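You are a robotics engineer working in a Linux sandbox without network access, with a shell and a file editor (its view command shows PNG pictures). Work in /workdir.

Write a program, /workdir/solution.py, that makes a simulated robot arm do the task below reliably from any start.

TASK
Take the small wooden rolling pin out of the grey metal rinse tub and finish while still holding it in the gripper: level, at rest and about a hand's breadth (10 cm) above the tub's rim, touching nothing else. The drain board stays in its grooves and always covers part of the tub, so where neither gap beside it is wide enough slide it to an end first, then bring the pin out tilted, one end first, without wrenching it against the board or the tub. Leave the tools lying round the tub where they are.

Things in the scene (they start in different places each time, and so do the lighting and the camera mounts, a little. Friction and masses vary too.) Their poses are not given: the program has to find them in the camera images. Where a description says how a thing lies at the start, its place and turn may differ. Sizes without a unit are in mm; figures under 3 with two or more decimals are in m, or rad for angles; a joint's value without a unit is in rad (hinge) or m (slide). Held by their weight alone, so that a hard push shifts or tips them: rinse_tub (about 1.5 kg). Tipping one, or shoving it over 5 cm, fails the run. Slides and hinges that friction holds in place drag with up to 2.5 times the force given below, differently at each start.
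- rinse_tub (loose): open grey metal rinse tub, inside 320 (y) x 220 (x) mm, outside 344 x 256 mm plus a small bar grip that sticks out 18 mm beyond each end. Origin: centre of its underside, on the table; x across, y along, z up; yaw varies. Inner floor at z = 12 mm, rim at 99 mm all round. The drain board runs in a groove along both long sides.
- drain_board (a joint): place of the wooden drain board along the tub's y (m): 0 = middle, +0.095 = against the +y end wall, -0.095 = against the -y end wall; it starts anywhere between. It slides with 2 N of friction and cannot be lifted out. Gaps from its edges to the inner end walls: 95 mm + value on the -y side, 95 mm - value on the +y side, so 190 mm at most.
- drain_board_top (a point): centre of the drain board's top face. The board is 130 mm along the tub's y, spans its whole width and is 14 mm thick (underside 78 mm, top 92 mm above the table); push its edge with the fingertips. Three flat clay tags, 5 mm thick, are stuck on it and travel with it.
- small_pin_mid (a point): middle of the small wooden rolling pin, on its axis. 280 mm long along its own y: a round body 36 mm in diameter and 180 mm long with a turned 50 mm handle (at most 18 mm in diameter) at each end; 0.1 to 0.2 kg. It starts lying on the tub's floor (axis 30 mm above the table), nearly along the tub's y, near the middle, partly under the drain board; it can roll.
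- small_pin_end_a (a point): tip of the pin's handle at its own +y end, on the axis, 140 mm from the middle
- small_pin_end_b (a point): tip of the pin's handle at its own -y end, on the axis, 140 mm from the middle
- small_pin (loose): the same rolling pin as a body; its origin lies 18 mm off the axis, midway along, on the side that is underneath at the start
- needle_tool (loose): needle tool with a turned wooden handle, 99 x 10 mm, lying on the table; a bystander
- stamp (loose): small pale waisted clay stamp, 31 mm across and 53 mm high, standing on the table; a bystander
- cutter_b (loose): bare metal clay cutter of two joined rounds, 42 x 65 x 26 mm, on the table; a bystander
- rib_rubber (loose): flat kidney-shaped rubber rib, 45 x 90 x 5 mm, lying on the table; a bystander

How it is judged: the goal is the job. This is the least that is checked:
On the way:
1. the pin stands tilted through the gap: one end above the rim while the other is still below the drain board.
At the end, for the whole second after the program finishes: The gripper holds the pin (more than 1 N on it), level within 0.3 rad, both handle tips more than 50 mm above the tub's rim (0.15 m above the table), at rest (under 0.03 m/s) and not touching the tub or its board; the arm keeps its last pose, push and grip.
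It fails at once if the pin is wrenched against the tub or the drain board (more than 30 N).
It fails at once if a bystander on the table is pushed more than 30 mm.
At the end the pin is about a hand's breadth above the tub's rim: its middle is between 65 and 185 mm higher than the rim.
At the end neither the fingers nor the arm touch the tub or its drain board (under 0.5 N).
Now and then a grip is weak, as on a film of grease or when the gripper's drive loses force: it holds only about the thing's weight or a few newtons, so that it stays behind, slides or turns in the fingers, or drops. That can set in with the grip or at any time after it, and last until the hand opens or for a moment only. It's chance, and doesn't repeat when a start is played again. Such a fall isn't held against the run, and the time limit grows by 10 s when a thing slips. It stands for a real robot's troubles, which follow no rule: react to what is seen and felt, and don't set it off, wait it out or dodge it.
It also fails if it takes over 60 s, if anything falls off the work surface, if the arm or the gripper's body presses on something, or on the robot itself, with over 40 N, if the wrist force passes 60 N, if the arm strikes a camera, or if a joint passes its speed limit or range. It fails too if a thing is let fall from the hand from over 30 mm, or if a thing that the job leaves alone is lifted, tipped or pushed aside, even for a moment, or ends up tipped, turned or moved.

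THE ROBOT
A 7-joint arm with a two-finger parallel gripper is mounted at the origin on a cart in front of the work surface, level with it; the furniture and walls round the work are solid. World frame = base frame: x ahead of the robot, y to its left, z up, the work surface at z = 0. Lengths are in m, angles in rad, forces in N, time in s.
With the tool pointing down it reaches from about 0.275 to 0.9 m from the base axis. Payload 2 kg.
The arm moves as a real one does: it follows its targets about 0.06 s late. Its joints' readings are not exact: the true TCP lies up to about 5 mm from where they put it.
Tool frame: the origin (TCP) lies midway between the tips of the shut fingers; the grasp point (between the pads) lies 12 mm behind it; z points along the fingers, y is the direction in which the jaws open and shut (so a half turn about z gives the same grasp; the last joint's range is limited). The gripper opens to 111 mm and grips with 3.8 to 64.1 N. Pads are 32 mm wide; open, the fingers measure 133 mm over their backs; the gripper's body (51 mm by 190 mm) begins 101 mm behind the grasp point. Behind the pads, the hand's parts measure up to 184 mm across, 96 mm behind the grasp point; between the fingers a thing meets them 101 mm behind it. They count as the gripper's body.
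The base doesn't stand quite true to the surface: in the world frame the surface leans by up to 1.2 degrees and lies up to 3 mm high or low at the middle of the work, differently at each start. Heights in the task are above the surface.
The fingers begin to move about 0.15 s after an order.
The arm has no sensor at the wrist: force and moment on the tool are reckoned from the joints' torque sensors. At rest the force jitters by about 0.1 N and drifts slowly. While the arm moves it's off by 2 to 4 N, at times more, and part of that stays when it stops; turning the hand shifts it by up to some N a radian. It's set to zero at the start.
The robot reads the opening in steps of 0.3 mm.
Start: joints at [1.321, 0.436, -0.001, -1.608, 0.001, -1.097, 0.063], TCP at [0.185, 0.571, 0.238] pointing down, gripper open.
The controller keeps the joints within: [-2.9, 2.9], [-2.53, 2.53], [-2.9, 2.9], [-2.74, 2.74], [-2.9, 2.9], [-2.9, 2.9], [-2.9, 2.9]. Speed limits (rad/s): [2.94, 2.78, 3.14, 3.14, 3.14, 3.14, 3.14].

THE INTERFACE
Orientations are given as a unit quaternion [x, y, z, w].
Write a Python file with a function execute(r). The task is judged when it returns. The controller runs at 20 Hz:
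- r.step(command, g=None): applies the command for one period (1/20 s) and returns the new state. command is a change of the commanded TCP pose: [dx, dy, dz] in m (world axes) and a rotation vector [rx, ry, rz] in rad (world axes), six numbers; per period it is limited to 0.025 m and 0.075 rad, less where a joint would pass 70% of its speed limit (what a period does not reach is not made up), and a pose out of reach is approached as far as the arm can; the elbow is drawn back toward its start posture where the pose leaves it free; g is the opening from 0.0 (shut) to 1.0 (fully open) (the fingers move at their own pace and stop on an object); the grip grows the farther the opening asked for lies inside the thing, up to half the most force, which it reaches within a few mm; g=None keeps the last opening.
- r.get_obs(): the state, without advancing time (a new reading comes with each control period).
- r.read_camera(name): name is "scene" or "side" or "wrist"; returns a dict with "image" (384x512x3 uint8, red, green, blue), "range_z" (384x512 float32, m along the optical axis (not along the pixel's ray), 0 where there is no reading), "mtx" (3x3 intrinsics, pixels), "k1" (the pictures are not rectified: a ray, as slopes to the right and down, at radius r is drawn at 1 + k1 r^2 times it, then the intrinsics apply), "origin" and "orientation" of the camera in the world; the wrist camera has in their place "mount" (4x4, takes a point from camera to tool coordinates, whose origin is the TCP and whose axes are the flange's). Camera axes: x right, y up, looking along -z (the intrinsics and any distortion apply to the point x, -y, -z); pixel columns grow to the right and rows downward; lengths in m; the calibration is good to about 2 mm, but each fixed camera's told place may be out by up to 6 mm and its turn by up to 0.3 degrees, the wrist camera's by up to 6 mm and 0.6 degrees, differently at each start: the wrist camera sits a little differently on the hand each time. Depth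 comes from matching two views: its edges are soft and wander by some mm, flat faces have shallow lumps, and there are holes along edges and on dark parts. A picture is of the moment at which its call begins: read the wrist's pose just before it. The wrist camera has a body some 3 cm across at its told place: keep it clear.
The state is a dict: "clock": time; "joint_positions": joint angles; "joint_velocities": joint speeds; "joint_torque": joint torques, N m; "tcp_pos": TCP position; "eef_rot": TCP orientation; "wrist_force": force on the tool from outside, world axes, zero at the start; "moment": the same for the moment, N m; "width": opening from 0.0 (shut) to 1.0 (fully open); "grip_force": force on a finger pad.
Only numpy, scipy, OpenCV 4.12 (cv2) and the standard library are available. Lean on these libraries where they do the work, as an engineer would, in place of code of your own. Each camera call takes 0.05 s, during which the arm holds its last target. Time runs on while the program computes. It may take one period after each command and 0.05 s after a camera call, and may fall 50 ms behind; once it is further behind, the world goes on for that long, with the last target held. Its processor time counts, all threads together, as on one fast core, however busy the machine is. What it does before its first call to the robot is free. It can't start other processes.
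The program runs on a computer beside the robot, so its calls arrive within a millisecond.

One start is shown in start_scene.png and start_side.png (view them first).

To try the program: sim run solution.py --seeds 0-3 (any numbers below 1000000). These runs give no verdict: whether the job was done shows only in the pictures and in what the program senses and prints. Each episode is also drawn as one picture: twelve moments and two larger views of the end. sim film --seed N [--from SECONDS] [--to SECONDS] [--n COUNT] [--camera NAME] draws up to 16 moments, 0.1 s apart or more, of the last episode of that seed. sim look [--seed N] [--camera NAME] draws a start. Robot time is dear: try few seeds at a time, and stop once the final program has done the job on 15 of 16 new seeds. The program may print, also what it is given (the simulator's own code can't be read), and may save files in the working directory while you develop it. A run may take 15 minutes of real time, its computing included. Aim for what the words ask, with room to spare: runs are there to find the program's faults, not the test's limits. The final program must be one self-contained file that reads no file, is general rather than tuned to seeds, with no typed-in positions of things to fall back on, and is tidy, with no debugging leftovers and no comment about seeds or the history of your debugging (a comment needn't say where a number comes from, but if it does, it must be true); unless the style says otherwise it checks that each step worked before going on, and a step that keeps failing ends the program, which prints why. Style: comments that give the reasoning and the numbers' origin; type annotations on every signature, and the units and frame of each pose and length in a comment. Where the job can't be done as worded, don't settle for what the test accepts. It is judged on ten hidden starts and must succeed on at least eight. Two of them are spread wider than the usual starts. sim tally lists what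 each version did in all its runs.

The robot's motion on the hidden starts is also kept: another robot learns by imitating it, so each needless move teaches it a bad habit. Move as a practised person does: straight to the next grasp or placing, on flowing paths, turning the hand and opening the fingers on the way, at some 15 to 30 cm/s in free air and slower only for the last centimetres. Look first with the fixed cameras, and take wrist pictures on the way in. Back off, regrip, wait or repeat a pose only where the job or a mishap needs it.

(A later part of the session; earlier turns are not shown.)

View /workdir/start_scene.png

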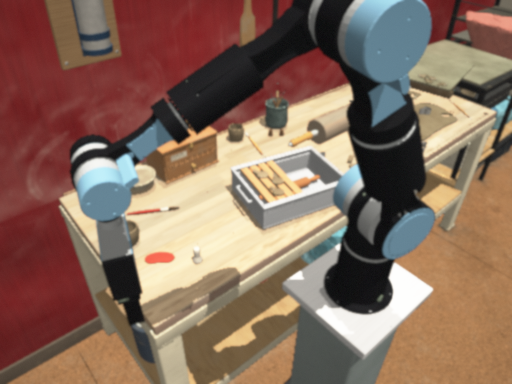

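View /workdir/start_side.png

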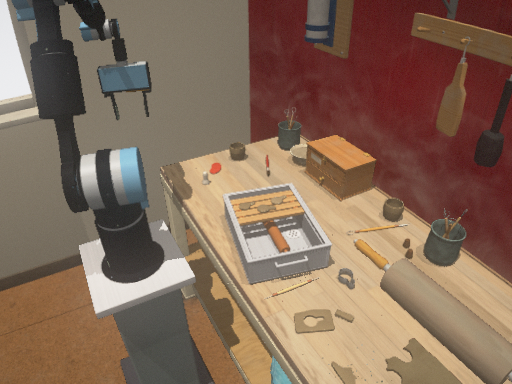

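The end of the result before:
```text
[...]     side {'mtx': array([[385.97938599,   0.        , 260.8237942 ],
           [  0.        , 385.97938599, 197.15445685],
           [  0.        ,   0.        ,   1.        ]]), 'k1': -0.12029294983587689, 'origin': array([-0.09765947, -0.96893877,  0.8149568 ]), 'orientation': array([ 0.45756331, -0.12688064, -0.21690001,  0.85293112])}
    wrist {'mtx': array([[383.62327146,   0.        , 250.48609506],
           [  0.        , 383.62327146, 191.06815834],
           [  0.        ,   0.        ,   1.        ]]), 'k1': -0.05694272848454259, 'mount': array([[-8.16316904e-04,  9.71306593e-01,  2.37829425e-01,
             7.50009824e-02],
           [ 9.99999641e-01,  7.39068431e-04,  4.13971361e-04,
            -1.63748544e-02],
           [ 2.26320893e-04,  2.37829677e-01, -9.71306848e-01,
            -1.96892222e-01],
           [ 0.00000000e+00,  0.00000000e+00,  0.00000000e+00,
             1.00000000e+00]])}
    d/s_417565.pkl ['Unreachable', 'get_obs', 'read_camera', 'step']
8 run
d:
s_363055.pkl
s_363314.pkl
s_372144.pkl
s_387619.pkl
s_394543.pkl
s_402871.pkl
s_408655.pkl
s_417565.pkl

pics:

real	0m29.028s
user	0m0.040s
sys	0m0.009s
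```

```bash
cd /workdir; i=0; for n in 394543 363055 402871 408655 372144 387619 363314 417565; do mv d/s_$n.pkl d/s$i.pkl; i=$((i+1)); done
cat > lib.py <<'E'
import numpy as np, cv2, pickle
from scipy.spatial.transform import Rotation as Rot
def cloud(c, obs=None):
    K=c['mtx']; v,u=np.mgrid[:384,:512]
    xd=(u-K[0,2])/K[0,0]; yd=(v-K[1,2])/K[1,1]
    x,y=xd.copy(),yd.copy()
    for _ in range(12):
        s=1+c['k1']*(x*x+y*y); x=xd/s;y=yd/s
    z=c['range_z']
    P=np.stack([x*z,-y*z,-z],-1)
    if 'mount' in c:
        R=Rot.from_quat(obs['eef_rot']).as_matrix()
        o=obs['tcp_pos']+R@c['mount'][:3,3]; R=R@c['mount'][:3,:3]
    else:
        R=Rot.from_quat(c['orientation']).as_matrix(); o=c['origin']
    return P@R.T+o, z>0
def top(P,col,x0=0.2,x1=0.85,y0=-.35,y1=.35,res=0.0015):
    H=int((x1-x0)/res);W=int((y1-y0)/res)
    im=np.zeros((H,W,3),np.uint8);hm=np.zeros((H,W,3),np.uint8)
    m=P[:,2]<.2;P=P[m];col=col[m]
    o=np.argsort(P[:,2]);P=P[o];col=col[o]
    i=((x1-P[:,0])/res).astype(int);j=((y1-P[:,1])/res).astype(int)
    m=(i>=0)&(i<H-1)&(j>=0)&(j<W-1)
    hc=cv2.applyColorMap(np.clip((P[:,2]+.01)/.13*255,0,255).astype(np.uint8)[:,None],cv2.COLORMAP_TURBO)[:,0]
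    for a in(0,1):
      for b in (0,1):
        im[i[m]+a,j[m]+b]=col[m][:,::-1];hm[i[m]+a,j[m]+b]=hc[m]
    return im,hm
E
cat > v1.py <<'E'
from lib import *
rows=[]
for s in range(8):
    d=pickle.load(open(f'd/s{s}.pkl','rb'))
    rows.append(np.hstack([cv2.resize(d['scene']['image'][110:270,200:400,::-1],None,fx=2.2,fy=2.2),cv2.resize(d['side']['image'][150:310,180:380,::-1],None,fx=2.2,fy=2.2)]))
cv2.imwrite('pics/a.png',np.hstack([np.vstack(rows[:4]),np.vstack(rows[4:])]))
rows=[]
for s in range(3):
    d=pickle.load(open(f'd/s{s}.pkl','rb'));r=[]
    for n in('scene','side'):
        P,m=cloud(d[n]);r+=top(P[m],d[n]['image'][m])
    rows.append(np.hstack(r))
cv2.imwrite('pics/b.png',np.vstack(rows))
E
python3 v1.py
```

View /workdir/pics/a.png

View /workdir/pics/b.png

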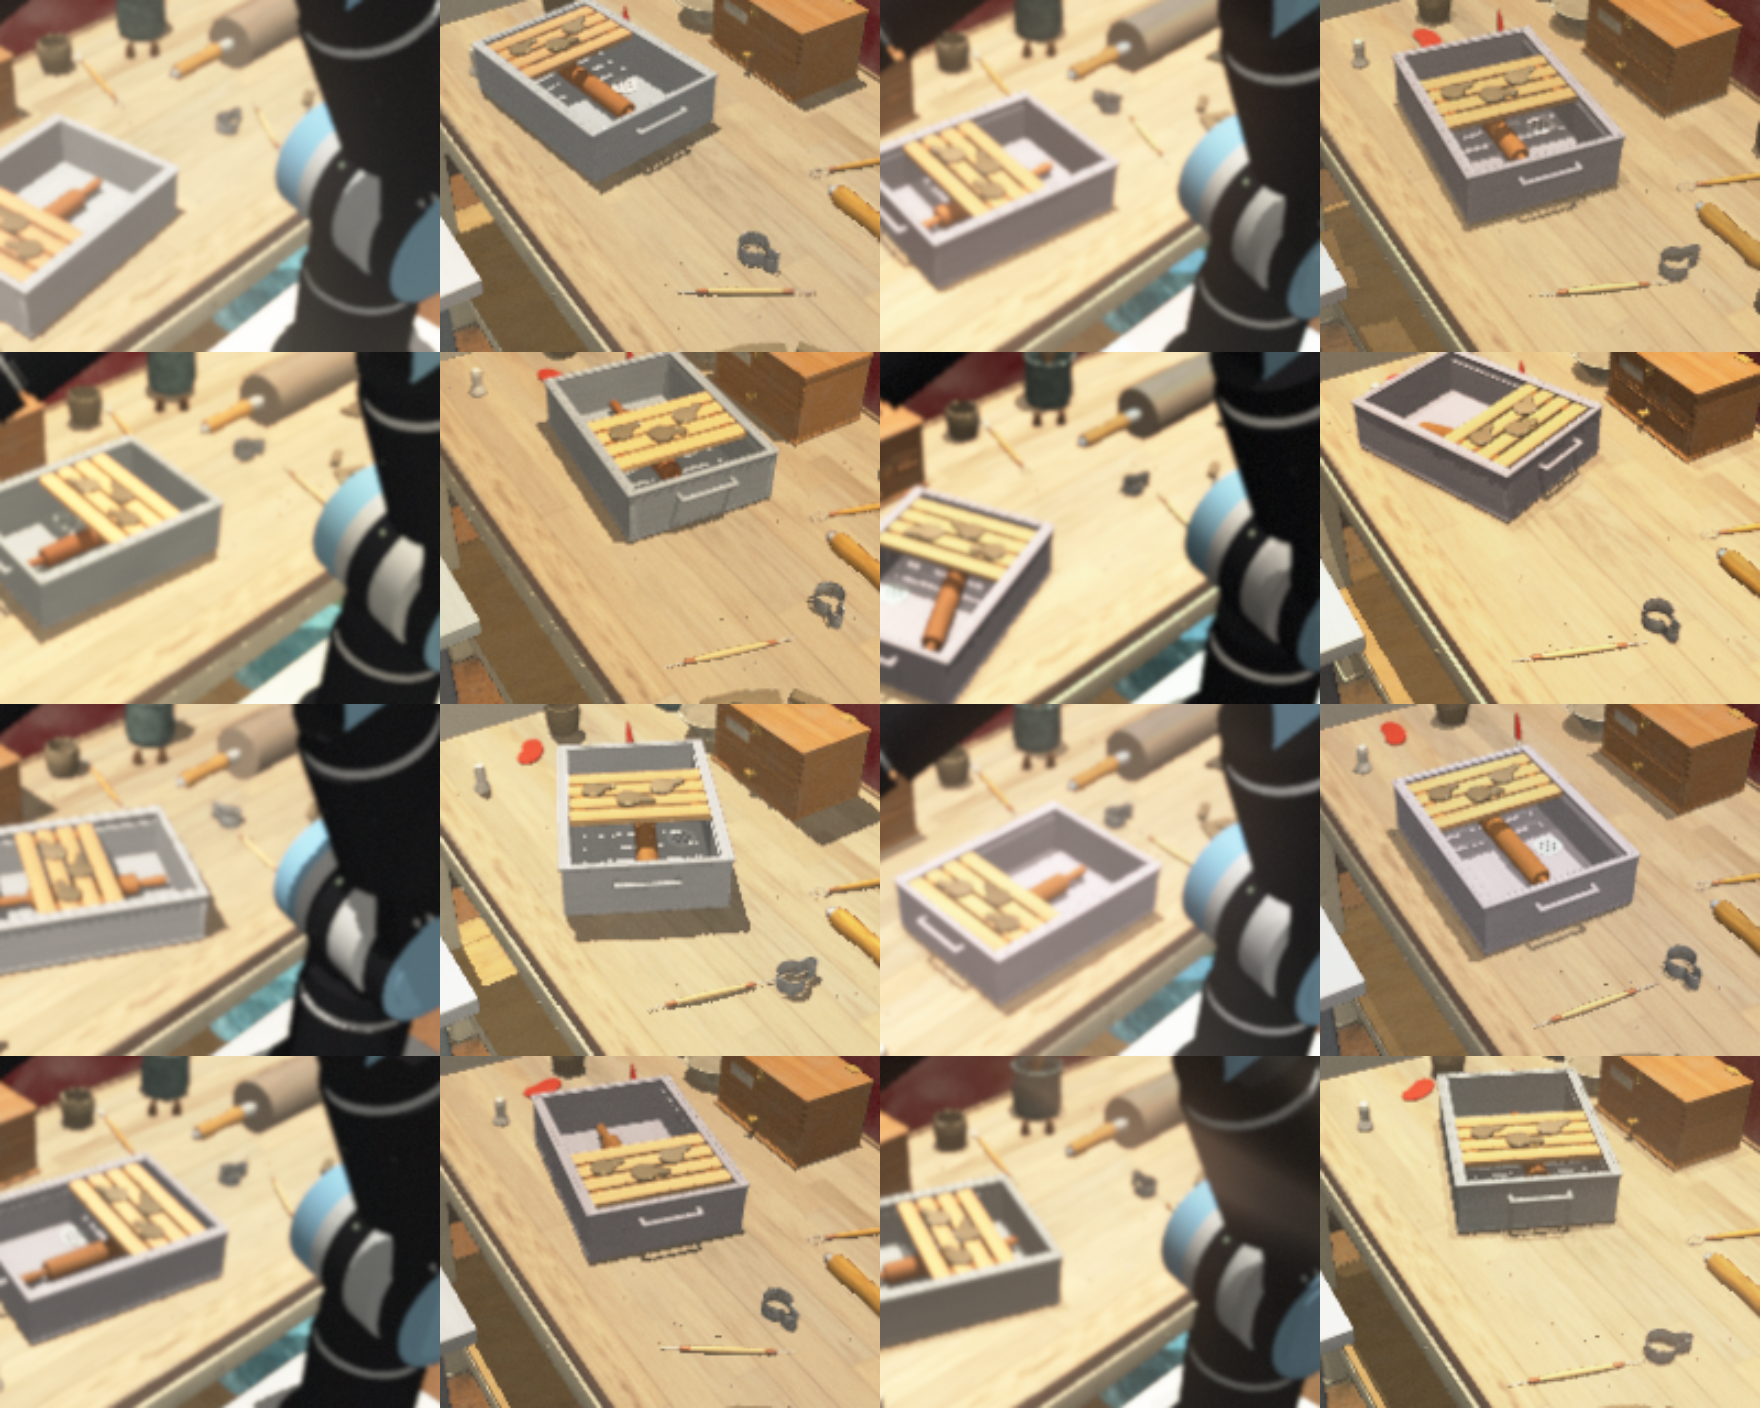

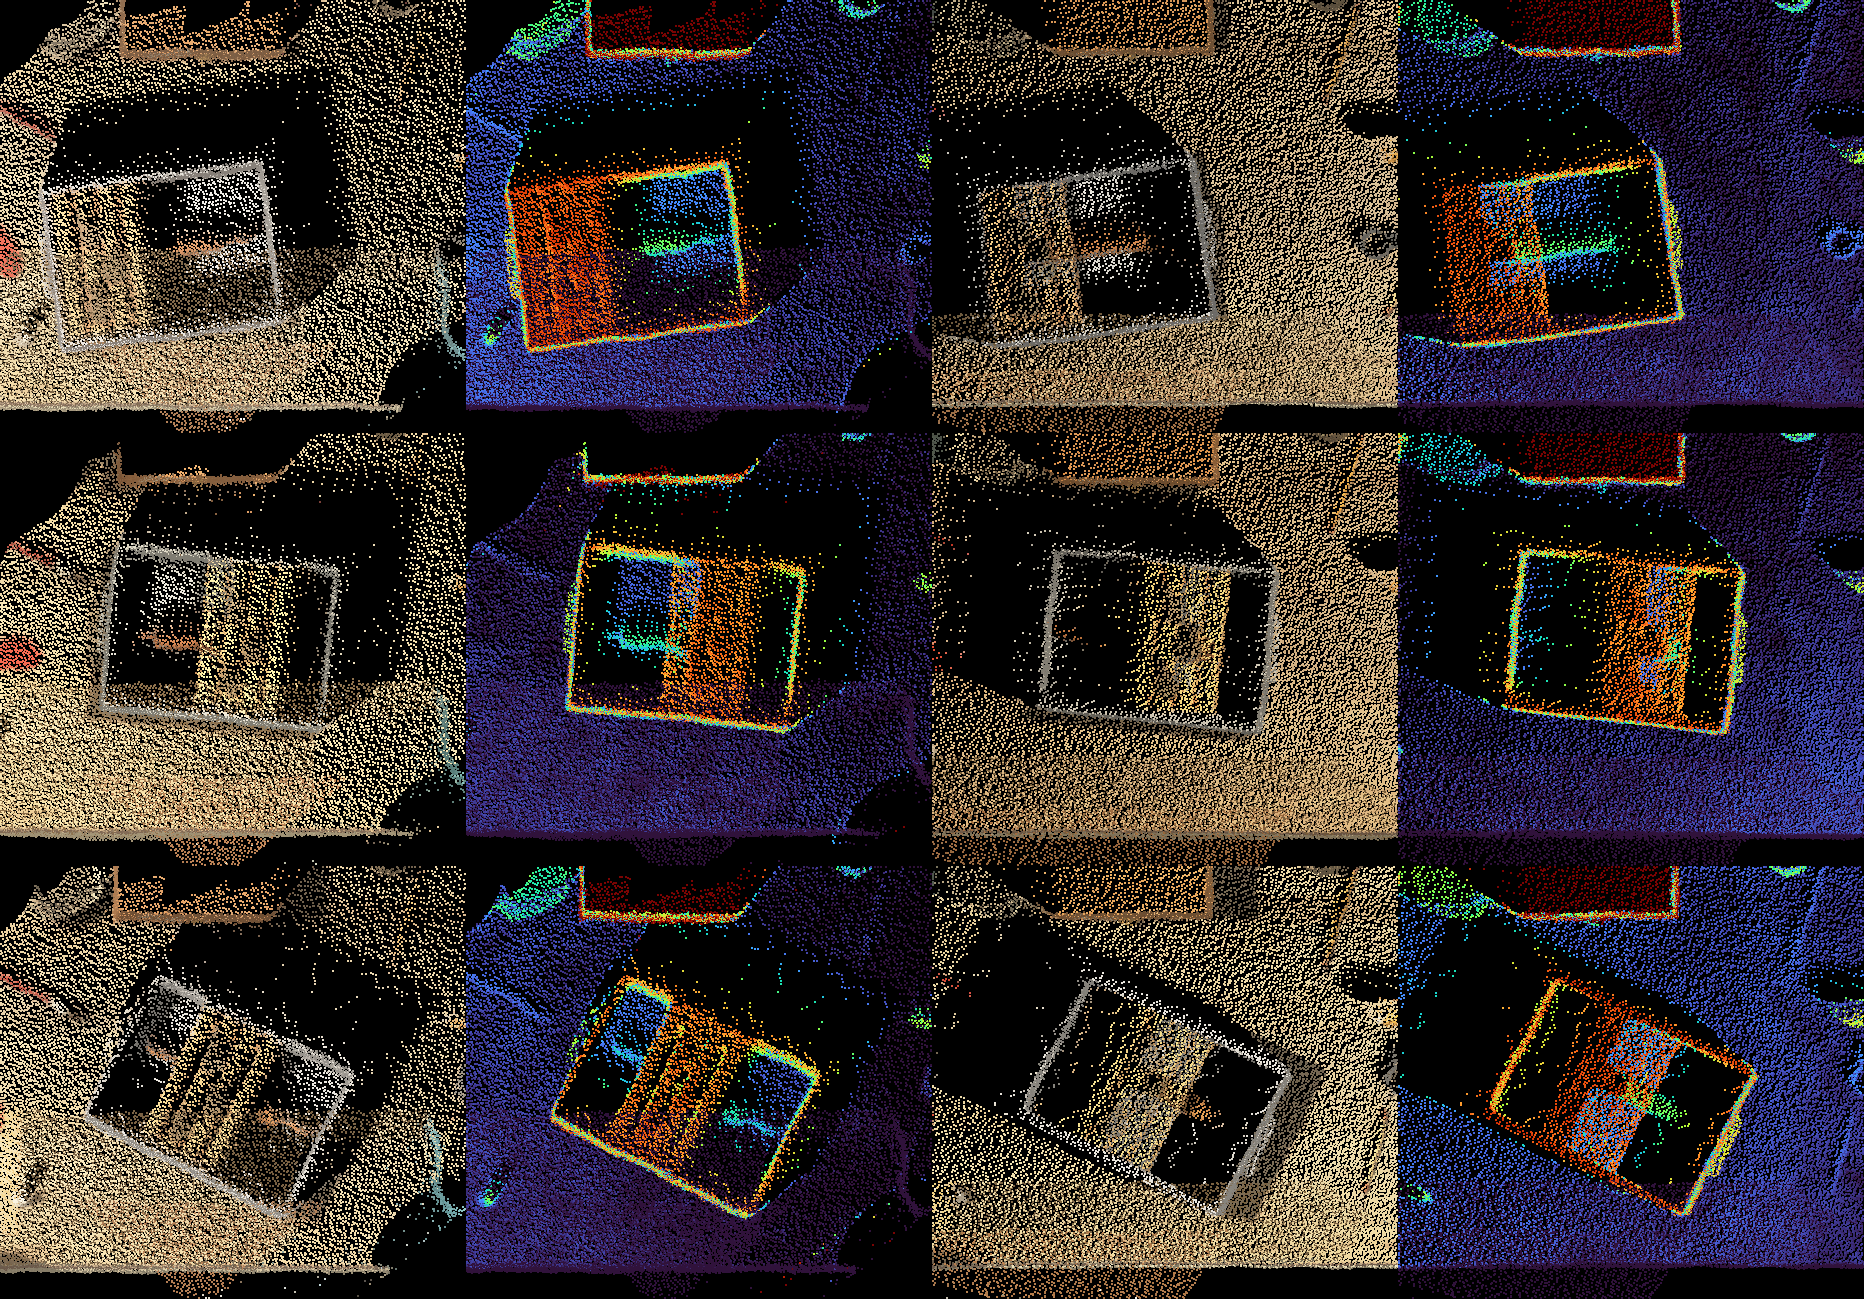

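```bash
cd /workdir; cat > clr.py <<'E'
import numpy as np
from scipy import ndimage as nd
def box(a,b,ha,hb):
    qa=abs(a)-ha;qb=abs(b)-hb
    return np.hypot(np.maximum(qa,0),np.maximum(qb,0))+np.minimum(np.maximum(qa,qb),0)
def clear(u,z,t,gap):
    e=160-gap;c,s=np.cos(t),np.sin(t)
    obs=[(e-65,87.5,65,9.5),(166,50,6,49),(-166,50,6,49),(0,0,172,12)]
    d=1e9
    for L,R in((90,18),(140,9)):
        for (ou,oz,hu,hz) in obs:
            for a in(-1,1):
                for b in(-1,1):
                    d=np.minimum(d,box(u+a*L*c-b*R*s-ou,z+a*L*s+b*R*c-oz,hu,hz))
                    pu=ou+a*hu-u;pz=oz+b*hz-z
                    d=np.minimum(d,box(pu*c+pz*s,-pu*s+pz*c,L,R))
    return d
if __name__=='__main__':
  U=np.arange(-20,100,1.,dtype='f');Z=np.arange(30,150,1.,dtype='f');T=np.radians(np.arange(0,46,1.,dtype='f'))
  u,z,t=np.meshgrid(U,Z,T,indexing='ij')
  for gap in(190,180,170,160,150,140):
    D=clear(u,z,t,gap);e=160-gap
    D[(z+(e-u)*np.tan(t)>78)|((u+140*np.cos(t)>160)&(z+(160-u)*np.tan(t)<99))]=-1
    print(gap,'bottleneck',D.max((0,1)).min())
    if gap in(190,170):
      for k in range(0,46,2):
        i,j=np.unravel_index(D[:,:,k].argmax(),D.shape[:2]);print('  ',k,U[i],Z[j],round(float(D[i,j,k]),1))
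E
python3 clr.py
cat > dump2.py <<'E'
import numpy as np, pickle
from scipy.spatial.transform import Rotation as Rot
def execute(r):
    o=r.get_obs(); p=o['tcp_pos'].copy(); R=Rot.from_quat(o['eef_rot']); out=[]
    def snap():
        o=r.get_obs(); out.append((o,{n:r.read_camera(n) for n in('wrist','side','scene')}))
    def go(p1,yaw,n,g):
        nonlocal p,R
        R1=Rot.from_euler('z',yaw+np.pi/2)*Rot.from_euler('x',np.pi)
        d=np.r_[p1-p,(R1*R.inv()).as_rotvec()]
        s=np.linspace(0,1,n+1);s=s*s*(3-2*s)
        for k in list(np.diff(s))+[0]*10:
            o=r.step(d*k,g); print(round(o['clock'],2),o['tcp_pos'].round(4),o['wrist_force'].round(1),round(o['width'],3),round(o['grip_force'],1))
        p=np.array(p1);R=R1;print(o['joint_positions']);snap()
    snap()
    go([.47,.08,.22],.14,50,.6)
    go([.47,.06,.13],.14,16,.6)
    go([.47,.06,.13],.14,10,.0)
    pickle.dump(out,open('d/w0.pkl','wb'))
E
sim run dump2.py --seeds 0
cat > v2.py <<'E'
from lib import *
out=pickle.load(open('d/w0.pkl','rb'));rows=[]
for o,c in out:
    w=c['wrist'];z=cv2.applyColorMap(np.clip(w['range_z']/.5*255,0,255).astype(np.uint8),cv2.COLORMAP_TURBO)
    rows.append(np.hstack([w['image'][...,::-1],z,cv2.resize(c['side']['image'][60:252,130:386,::-1],None,fx=2,fy=2),cv2.resize(c['scene']['image'][60:252,100:356,::-1],None,fx=2,fy=2)]))
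cv2.imwrite('pics/a.png',np.vstack(rows))
E
python3 v2.py
```

View /workdir/pics/a.png

```text
190 bottleneck 5.5968895
   0 -5.0 45.0 15.0
   2 -4.0 47.0 13.9
   4 -3.0 49.0 12.8
   6 8.0 52.0 11.8
   8 9.0 54.0 11.1
   10 10.0 56.0 10.6
   12 11.0 59.0 9.1
   14 11.0 62.0 7.4
   16 16.0 66.0 6.2
   18 38.0 75.0 5.9
   20 52.0 79.0 9.1
   22 79.0 99.0 12.3
   24 91.0 105.0 15.5
   26 99.0 110.0 18.6
   28 94.0 109.0 21.8
   30 99.0 114.0 24.2
   32 99.0 119.0 24.6
   34 98.0 123.0 25.3
   36 99.0 128.0 26.4
   38 99.0 133.0 27.1
   40 99.0 137.0 28.1
   42 99.0 142.0 29.6
   44 99.0 147.0 31.0
180 bottleneck 4.3212414
170 bottleneck 2.7761574
   0 -5.0 45.0 15.0
   2 6.0 47.0 13.5
   4 7.0 49.0 12.1
   6 9.0 51.0 10.8
   8 4.0 52.0 9.6
   10 8.0 54.0 8.6
   12 12.0 57.0 7.1
   14 15.0 60.0 5.4
   16 17.0 63.0 3.8
   18 48.0 75.0 2.8
   20 62.0 79.0 5.7
   22 89.0 99.0 8.6
   24 92.0 101.0 11.5
   26 99.0 105.0 14.1
   28 98.0 106.0 17.0
   30 99.0 109.0 18.7
   32 99.0 113.0 19.1
   34 99.0 117.0 19.3
   36 99.0 122.0 19.5
   38 99.0 126.0 20.3
   40 99.0 130.0 21.1
   42 98.0 134.0 21.6
   44 99.0 139.0 22.8
160 bottleneck 1.2310715
150 bottleneck -0.31401443
140 bottleneck -1.0
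seed 0: ran (7.2 s)
  peaks (forces smoothed over 0.04 s; joint_speed as a share of its limit): {'wrist_N': 0.97, 'joint_speed': 0.33}
  printed:
    0.2 [0.1851 0.5707 0.2381] [-0.2 -0.1 -0.3] 1.001 0.0
    0.25 [0.1851 0.5706 0.238 ] [-0.4  0.1 -0.1] 1.001 0.0
    0.3 [0.1856 0.5697 0.2378] [-1.5 -0.5  0.3] 1.001 0.0
    0.35 [0.1867 0.5672 0.2373] [-1.3  1.  -0. ] 0.944 0.0
    0.4 [0.1888 0.5631 0.237 ] [-0.7  0.6  0. ] 0.838 0.0
    0.45 [0.1919 0.5577 0.2368] [-1.5  0.4 -0.8] 0.719 0.0
    0.5 [0.1957 0.5515 0.2369] [-0.5  0.2 -0.6] 0.642 0.0
    0.55 [0.2    0.5445 0.2371] [-0.9  0.9 -0.5] 0.613 0.0
    0.6 [0.2046 0.5369 0.2371] [-0.5  0.1 -0.2] 0.604 0.0
    0.65 [0.2095 0.5286 0.237 ] [-0.8  1.3  0.5] 0.602 0.0
    0.7 [0.2147 0.5195 0.2367] [-1.1  0.7 -0.8] 0.602 0.0
    0.75 [0.2204 0.5097 0.2364] [-0.9  1.2 -0.3] 0.602 0.0
    0.8 [0.2264 0.4992 0.236 ] [-0.8  0.9 -0.6] 0.599 0.0
    0.85 [0.2328 0.4881 0.2357] [ 0.   0.6 -0.2] 0.599 0.0
    0.9 [0.2396 0.4765 0.2353] [-0.6  1.2 -0.6] 0.599 0.0
    0.95 [0.2466 0.4643 0.2349] [-1.3  0.6 -0.2] 0.599 0.0
    1.0 [0.2539 0.4517 0.2345] [-1.8  0.8 -0.7] 0.599 0.0
    1.05 [0.2615 0.4386 0.2341] [-0.8  0.6 -1.3] 0.599 0.0
    1.1 [0.2693 0.4252 0.2337] [-1.1  0.9 -0.8] 0.599 0.0
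    1.15 [0.2772 0.4115 0.2332] [-1.   0.2 -0.6] 0.599 0.0
    1.2 [0.2854 0.3974 0.2328] [-0.7  0.8 -0.9] 0.599 0.0
    1.25 [0.2936 0.3831 0.2323] [-1.3 -0.3  0.4] 0.599 0.0
    1.3 [0.302  0.3687 0.2318] [-1.8  0.9 -0.2] 0.599 0.0
    1.35 [0.3105 0.3541 0.2313] [-1.6 -0.1 -0.7] 0.599 0.0
    1.4 [0.319  0.3394 0.2308] [-1.6  1.6 -0.5] 0.599 0.0
    1.45 [0.3276 0.3246 0.2303] [-1.7  0.2 -1. ] 0.599 0.0
    1.5 [0.3361 0.3099 0.2298] [-1.8  1.8 -0.5] 0.599 0.0
    1.55 [0.3447 0.2952 0.2293] [-1.5  0.8 -0.9] 0.599 0.0
    1.6 [0.3531 0.2806 0.2288] [-1.3  1.3 -1.4] 0.599 0.0
    1.65 [0.3615 0.2661 0.2282] [-0.8  1.4 -2. ] 0.599 0.0
    1.7 [0.3698 0.2518 0.2277] [-2.3 -0.1 -0.5] 0.599 0.0
    1.75 [0.378  0.2377 0.2275] [-2.3  1.  -1.7] 0.599 0.0
    1.8 [0.386  0.224  0.2273] [-1.3 -0.5 -0.3] 0.599 0.0
    1.85 [0.3934 0.2102 0.2267] [-1.3 -0.1 -0.5] 0.599 0.0
    1.9 [0.4006 0.1969 0.2261] [-1.9 -0.7 -0.5] 0.599 0.0
    1.95 [0.4078 0.1842 0.2256] [-1.6  1.1 -1.1] 0.599 0.0
    2.0 [0.4149 0.172  0.2251] [-2.9  0.6 -1.4] 0.599 0.0
    2.05 [0.4217 0.1604 0.2246] [-1.5 -0.4 -0.5] 0.599 0.0
    2.1 [0.4282 0.1494 0.2241] [-2.6 -0.2 -1. ] 0.599 0.0
    2.15 [0.4344 0.1389 0.2237] [-2.5  0.7 -0.4] 0.599 0.0
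    2.2 [0.4403 0.1291 0.2233] [-3.1  1.3 -0.8] 0.599 0.0
    2.25 [0.4456 0.12   0.2229] [-2.7 -0.1 -0.1] 0.599 0.0
    2.3 [0.4504 0.1116 0.2225] [-2.6  0.8 -0.7] 0.599 0.0
    2.35 [0.4548 0.1039 0.2222] [-1.9 -0.9 -1.5] 0.599 0.0
    2.4 [0.4587 0.0969 0.222 ] [-2.3  0.5 -1.1] 0.599 0.0
    2.45 [0.462  0.0906 0.2217] [-2.3  0.2 -0.4] 0.599 0.0
    2.5 [0.4648 0.0854 0.2216] [-1.9 -0.5 -1.5] 0.599 0.0
    2.55 [0.467  0.0816 0.2214] [-1.9 -0.5 -0.4] 0.599 0.0
    2.6 [0.4687 0.0792 0.2212] [-1.9 -0.2 -1. ] 0.599 0.0
    2.65 [0.4697 0.0782 0.221 ] [-1.5 -0.4 -0.8] 0.599 0.0
    2.7 [0.4701 0.0784 0.2208] [-2.3 -0.2 -1.1] 0.599 0.0
    2.75 [0.47   0.0793 0.2206] [-2.8 -0.2 -0.5] 0.599 0.0
    2.8 [0.47   0.0803 0.2205] [-2.5  0.1 -0.7] 0.599 0.0
    2.85 [0.4701 0.081  0.2204] [-2.8 -0.4 -0.5] 0.599 0.0
    2.9 [0.4702 0.0814 0.2204] [-2.3 -0.1 -0.5] 0.599 0.0
    2.95 [0.4703 0.0814 0.2203] [-2.1  0.2 -0.3] 0.599 0.0
    3.0 [0.4703 0.0813 0.2203] [-2.   0.1 -0.7] 0.599 0.0
    3.05 [0.4702 0.081  0.2203] [-1.3  0.3 -1. ] 0.599 0.0
    3.1 [0.4702 0.0807 0.2203] [-1.3  0.4 -0.9] 0.599 0.0
    3.15 [0.4701 0.0805 0.2204] [-1.5 -0.3 -1.3] 0.599 0.0
    [ 0.39743672  0.28886542 -0.18199755 -1.89850694  0.06404546 -0.95964477
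     -1.52558304]
    3.35 [0.4701 0.0802 0.2205] [-1.6 -0.   0. ] 0.599 0.0
    3.4 [0.47   0.0799 0.22  ] [-2.9  0.2  0.5] 0.599 0.0
    3.45 [0.4705 0.0795 0.2181] [-3.2  0.6  1.4] 0.599 0.0
    3.5 [0.471  0.0785 0.2143] [-2.8  1.3  0.9] 0.599 0.0
    3.55 [0.471  0.0771 0.2084] [-3.2  0.7  0.2] 0.599 0.0
    3.6 [0.4706 0.0755 0.2011] [-3.  -0.7 -0.7] 0.599 0.0
    3.65 [0.4703 0.0736 0.1929] [-2.9  1.2 -0.2] 0.599 0.0
    3.7 [0.4701 0.0715 0.1843] [-2.3  0.4 -0.5] 0.599 0.0
    3.75 [0.4699 0.0695 0.1756] [-2.8  0.6 -1.5] 0.599 0.0
    3.8 [0.4697 0.0675 0.1669] [-2.8 -0.2 -0.1] 0.599 0.0
    3.85 [0.4696 0.0656 0.1585] [-3.3 -0.4  0.2] 0.599 0.0
    3.9 [0.4694 0.0638 0.1507] [-2.6  0.2 -0.9] 0.599 0.0
    3.95 [0.4692 0.0621 0.1436] [-3.  -0.1 -0.8] 0.599 0.0
    4.0 [0.469  0.0607 0.1375] [-3.1  1.  -0.7] 0.599 0.0
    4.05 [0.4689 0.0597 0.1329] [-2.8  0.8 -1.7] 0.599 0.0
    4.1 [0.4689 0.0591 0.1299] [-2.6 -0.1 -1.5] 0.599 0.0
    4.15 [0.469  0.059  0.1288] [-2.3  0.3 -0.9] 0.599 0.0
    4.2 [0.4691 0.0593 0.1289] [-2.4  0.5 -0.5] 0.599 0.0
    4.25 [0.4694 0.0598 0.1295] [-1.4 -0.1 -0.1] 0.599 0.0
    4.3 [0.4696 0.0603 0.1301] [-1.8  0.1 -1.3] 0.599 0.0
    4.35 [0.4699 0.0606 0.1305] [-2.9 -0.3 -1.8] 0.599 0.0
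    4.4 [0.4701 0.0607 0.1308] [-3.2 -0.1 -1.6] 0.599 0.0
    4.45 [0.4703 0.0607 0.1309] [-2.8 -0.  -1.7] 0.599 0.0
    4.5 [0.4705 0.0606 0.1309] [-2.6 -0.2 -1.1] 0.599 0.0
    4.55 [0.4706 0.0605 0.1309] [-2.7 -0.1 -0.8] 0.599 0.0
    4.6 [0.4705 0.0604 0.1308] [-2.7 -0.1 -0.9] 0.599 0.0
    [ 0.3203484   0.40108392 -0.14375877 -2.00723111  0.08473872 -0.73767256
     -1.58594962]
    4.8 [0.4702 0.0601 0.1305] [-3.   0.2 -0.9] 0.599 0.0
    4.85 [0.4702 0.06   0.1305] [-2.9 -0.2 -0.8] 0.599 0.0
    4.9 [0.4701 0.06   0.1304] [-3.   0.1 -1. ] 0.599 0.0
    4.95 [0.4701 0.0601 0.1304] [-3.   0.3 -1.1] 0.545 0.0
    5.0 [0.4701 0.0601 0.1303] [-3.2  0.2 -1.1] 0.439 0.0
    5.05 [0.4701 0.0601 0.1304] [-3.1  0.1 -0.9] 0.316 0.0
    5.1 [0.4701 0.0601 0.1304] [-3.1  0.  -0.9] 0.191 0.0
    5.15 [0.4701 0.06   0.1304] [-3.3 -0.1 -1. ] 0.074 0.0
    5.2 [0.4701 0.06   0.1304] [-3.4 -0.1 -0.9] 0.026 0.0
    5.25 [0.4701 0.06   0.1304] [-3.4 -0.4 -0.9] 0.009 0.0
    5.3 [0.4701 0.06   0.1304] [-3.2 -0.  -0.9] 0.003 0.0
    5.35 [0.4701 0.06   0.1304] [-3.2  0.1 -0.7] 0.003 0.0
    5.4 [0.4701 0.0601 0.1304] [-3.3 -0.  -1. ] 0.003 0.0
    5.45 [0.4701 0.06   0.1304] [-3.3 -0.1 -0.8] 0.003 0.0
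    5.5 [0.4701 0.06   0.1304] [-3.3 -0.2 -1. ] 0.003 0.0
    5.55 [0.4701 0.0601 0.1304] [-3.2 -0.2 -0.7] 0.003 0.0
    5.6 [0.4701 0.06   0.1304] [-3.3 -0.3 -0.9] 0.003 0.0
    5.65 [0.4701 0.06   0.1304] [-3.3 -0.1 -0.8] 0.003 0.0
    5.7 [0.4701 0.06   0.1304] [-3.3 -0.1 -0.9] 0.003 0.0
    5.75 [0.4701 0.06   0.1304] [-3.2 -0.2 -0.9] 0.003 0.0
    [ 0.30898021  0.39793807 -0.1295865  -2.01121736  0.07569786 -0.73671099
     -1.57747978]
seed 0 drawn, picture: /workdir/pics/film_9_0.png
1 run
```

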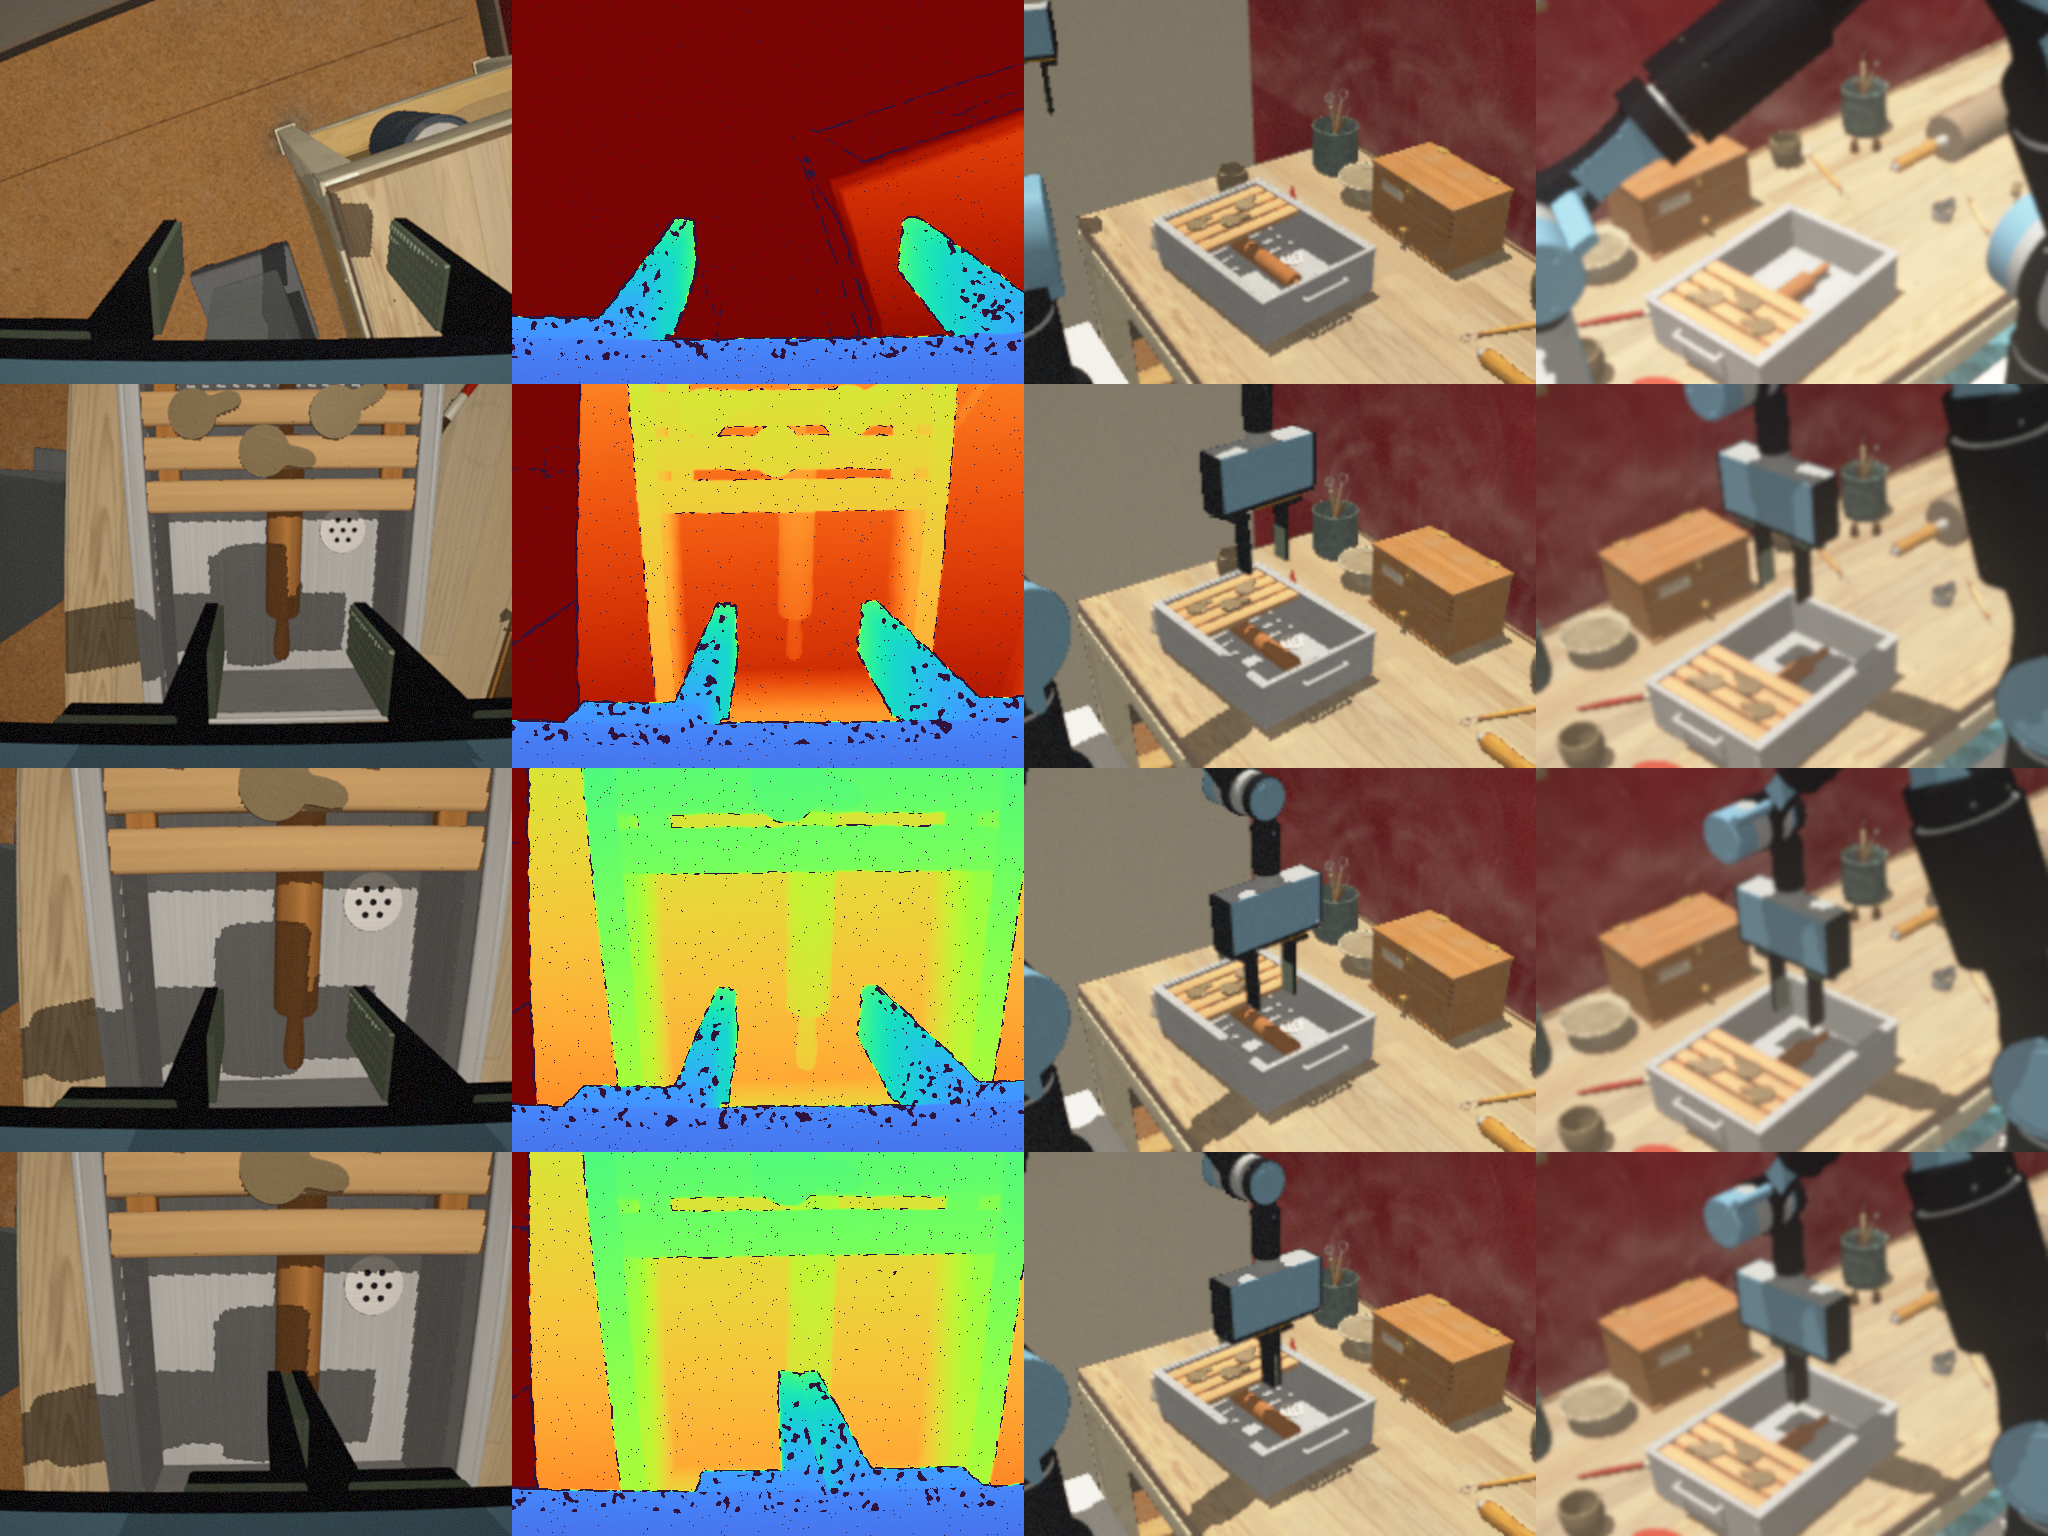

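```bash
cd /workdir; cat >> lib.py <<'E'
def scat(a,b,ra,rb,col=None,S=4000,grid=.01):
    W=int((ra[1]-ra[0])*S);H=int((rb[1]-rb[0])*S);im=np.full((H,W,3),255,np.uint8)
    for g in np.arange(np.ceil(ra[0]/grid),ra[1]/grid):
        x=int((g*grid-ra[0])*S);cv2.line(im,(x,0),(x,H),(220,220,220));cv2.putText(im,'%d'%round(g*grid*1e3),(x,H-3),0,.35,(0,0,200))
    for g in np.arange(np.ceil(rb[0]/grid),rb[1]/grid):
        y=int((rb[1]-g*grid)*S);cv2.line(im,(0,y),(W,y),(220,220,220));cv2.putText(im,'%d'%round(g*grid*1e3),(0,y),0,.35,(0,0,200))
    x=((a-ra[0])*S).astype(int);y=((rb[1]-b)*S).astype(int);m=(x>=0)&(x<W)&(y>=0)&(y<H)
    im[y[m],x[m]]=0 if col is None else col[m][:,::-1]
    return im
def stack(ims):
    W=max(i.shape[1] for i in ims)
    return np.vstack([np.pad(i,((0,4),(0,W-i.shape[1]),(0,0))) for i in ims])
E
cat > v3.py <<'E'
from lib import *
out=pickle.load(open('d/w0.pkl','rb'))
I={'eef_rot':[0,0,0,1],'tcp_pos':np.zeros(3)}
P,m=cloud(out[0][1]['wrist'],I);P=P[m];P=P[P[:,2]<.02]
a=np.hstack([scat(P[:,1],-P[:,2],(-.1,.1),(-.01,.11)),scat(P[:,0],-P[:,2],(-.04,.04),(-.01,.11)),scat(P[P[:,2]>-.05,0],P[P[:,2]>-.05,1],(-.04,.04),(-.04,.08))[:480]])
o,c=out[1];P,m=cloud(c['wrist'],o);col=c['wrist']['image'][m];P=P[m]
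P=Rot.from_euler('z',-.14).apply(P-[.47,.105,0])
k=abs(P[:,0])<.008;b=scat(P[k,1],P[k,2],(-.2,.2),(-.01,.11),col[k])
k=abs(P[:,1]+.01)<.02;c_=scat(P[k,0],P[k,2],(-.2,.2),(-.01,.11),col[k])
k=(P[:,2]>.024)&(P[:,2]<.06);d=scat(P[k,1],P[k,0],(-.2,.2),(-.04,.04),col[k])
cv2.imwrite('pics/a.png',stack([a,b,c_,d]))
for s in range(8):
    d=pickle.load(open(f'd/s{s}.pkl','rb'));P,m=cloud(d['wrist'],I);P=P[m];P=P[(P[:,2]<.02)&(P[:,2]>-.06)]
    print(s,[ (np.percentile(Q[:,0],[50,80,98]).round(4),np.percentile(abs(Q[:,1]),[5,20,95]).round(4),np.percentile(Q[:,2],99.5).round(4)) for Q in(P[P[:,1]<0],P[P[:,1]>0])])
E
python3 v3.py
```

View /workdir/pics/a.png

```text
0 [(array([0.0067, 0.0124, 0.0131]), array([0.0524, 0.0528, 0.0619]), np.float64(0.0115)), (array([0.0021, 0.0115, 0.0133]), array([0.0577, 0.0581, 0.0666]), np.float64(0.0129))]
1 [(array([0.0058, 0.0131, 0.0139]), array([0.0581, 0.0583, 0.0674]), np.float64(0.0126)), (array([0.004 , 0.0129, 0.014 ]), array([0.0519, 0.0524, 0.0611]), np.float64(0.01))]
2 [(array([0.0038, 0.0115, 0.0125]), array([0.0532, 0.0535, 0.0619]), np.float64(0.0092)), (array([0.0009, 0.01  , 0.0115]), array([0.0569, 0.0574, 0.0655]), np.float64(0.0122))]
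3 [(array([0.0095, 0.0159, 0.0167]), array([0.0541, 0.0544, 0.0635]), np.float64(0.0123)), (array([0.0053, 0.0146, 0.0163]), array([0.0562, 0.0566, 0.0649]), np.float64(0.0143))]
4 [(array([0.0087, 0.0164, 0.0173]), array([0.0543, 0.0546, 0.0636]), np.float64(0.0149)), (array([0.0075, 0.0162, 0.0177]), array([0.0563, 0.0568, 0.0646]), np.float64(0.0098))]
5 [(array([0.0121, 0.0199, 0.0208]), array([0.0529, 0.0531, 0.0623]), np.float64(0.0165)), (array([0.0091, 0.0181, 0.0201]), array([0.0576, 0.058 , 0.0657]), np.float64(0.0117))]
6 [(array([0.0086, 0.0153, 0.016 ]), array([0.0524, 0.0526, 0.0615]), np.float64(0.0094)), (array([0.0053, 0.0144, 0.0161]), array([0.0577, 0.0581, 0.0666]), np.float64(0.0137))]
7 [(array([0.0078, 0.0149, 0.0157]), array([0.0559, 0.0561, 0.0652]), np.float64(0.0108)), (array([0.0057, 0.0147, 0.0162]), array([0.0545, 0.055 , 0.0632]), np.float64(0.0127))]
```

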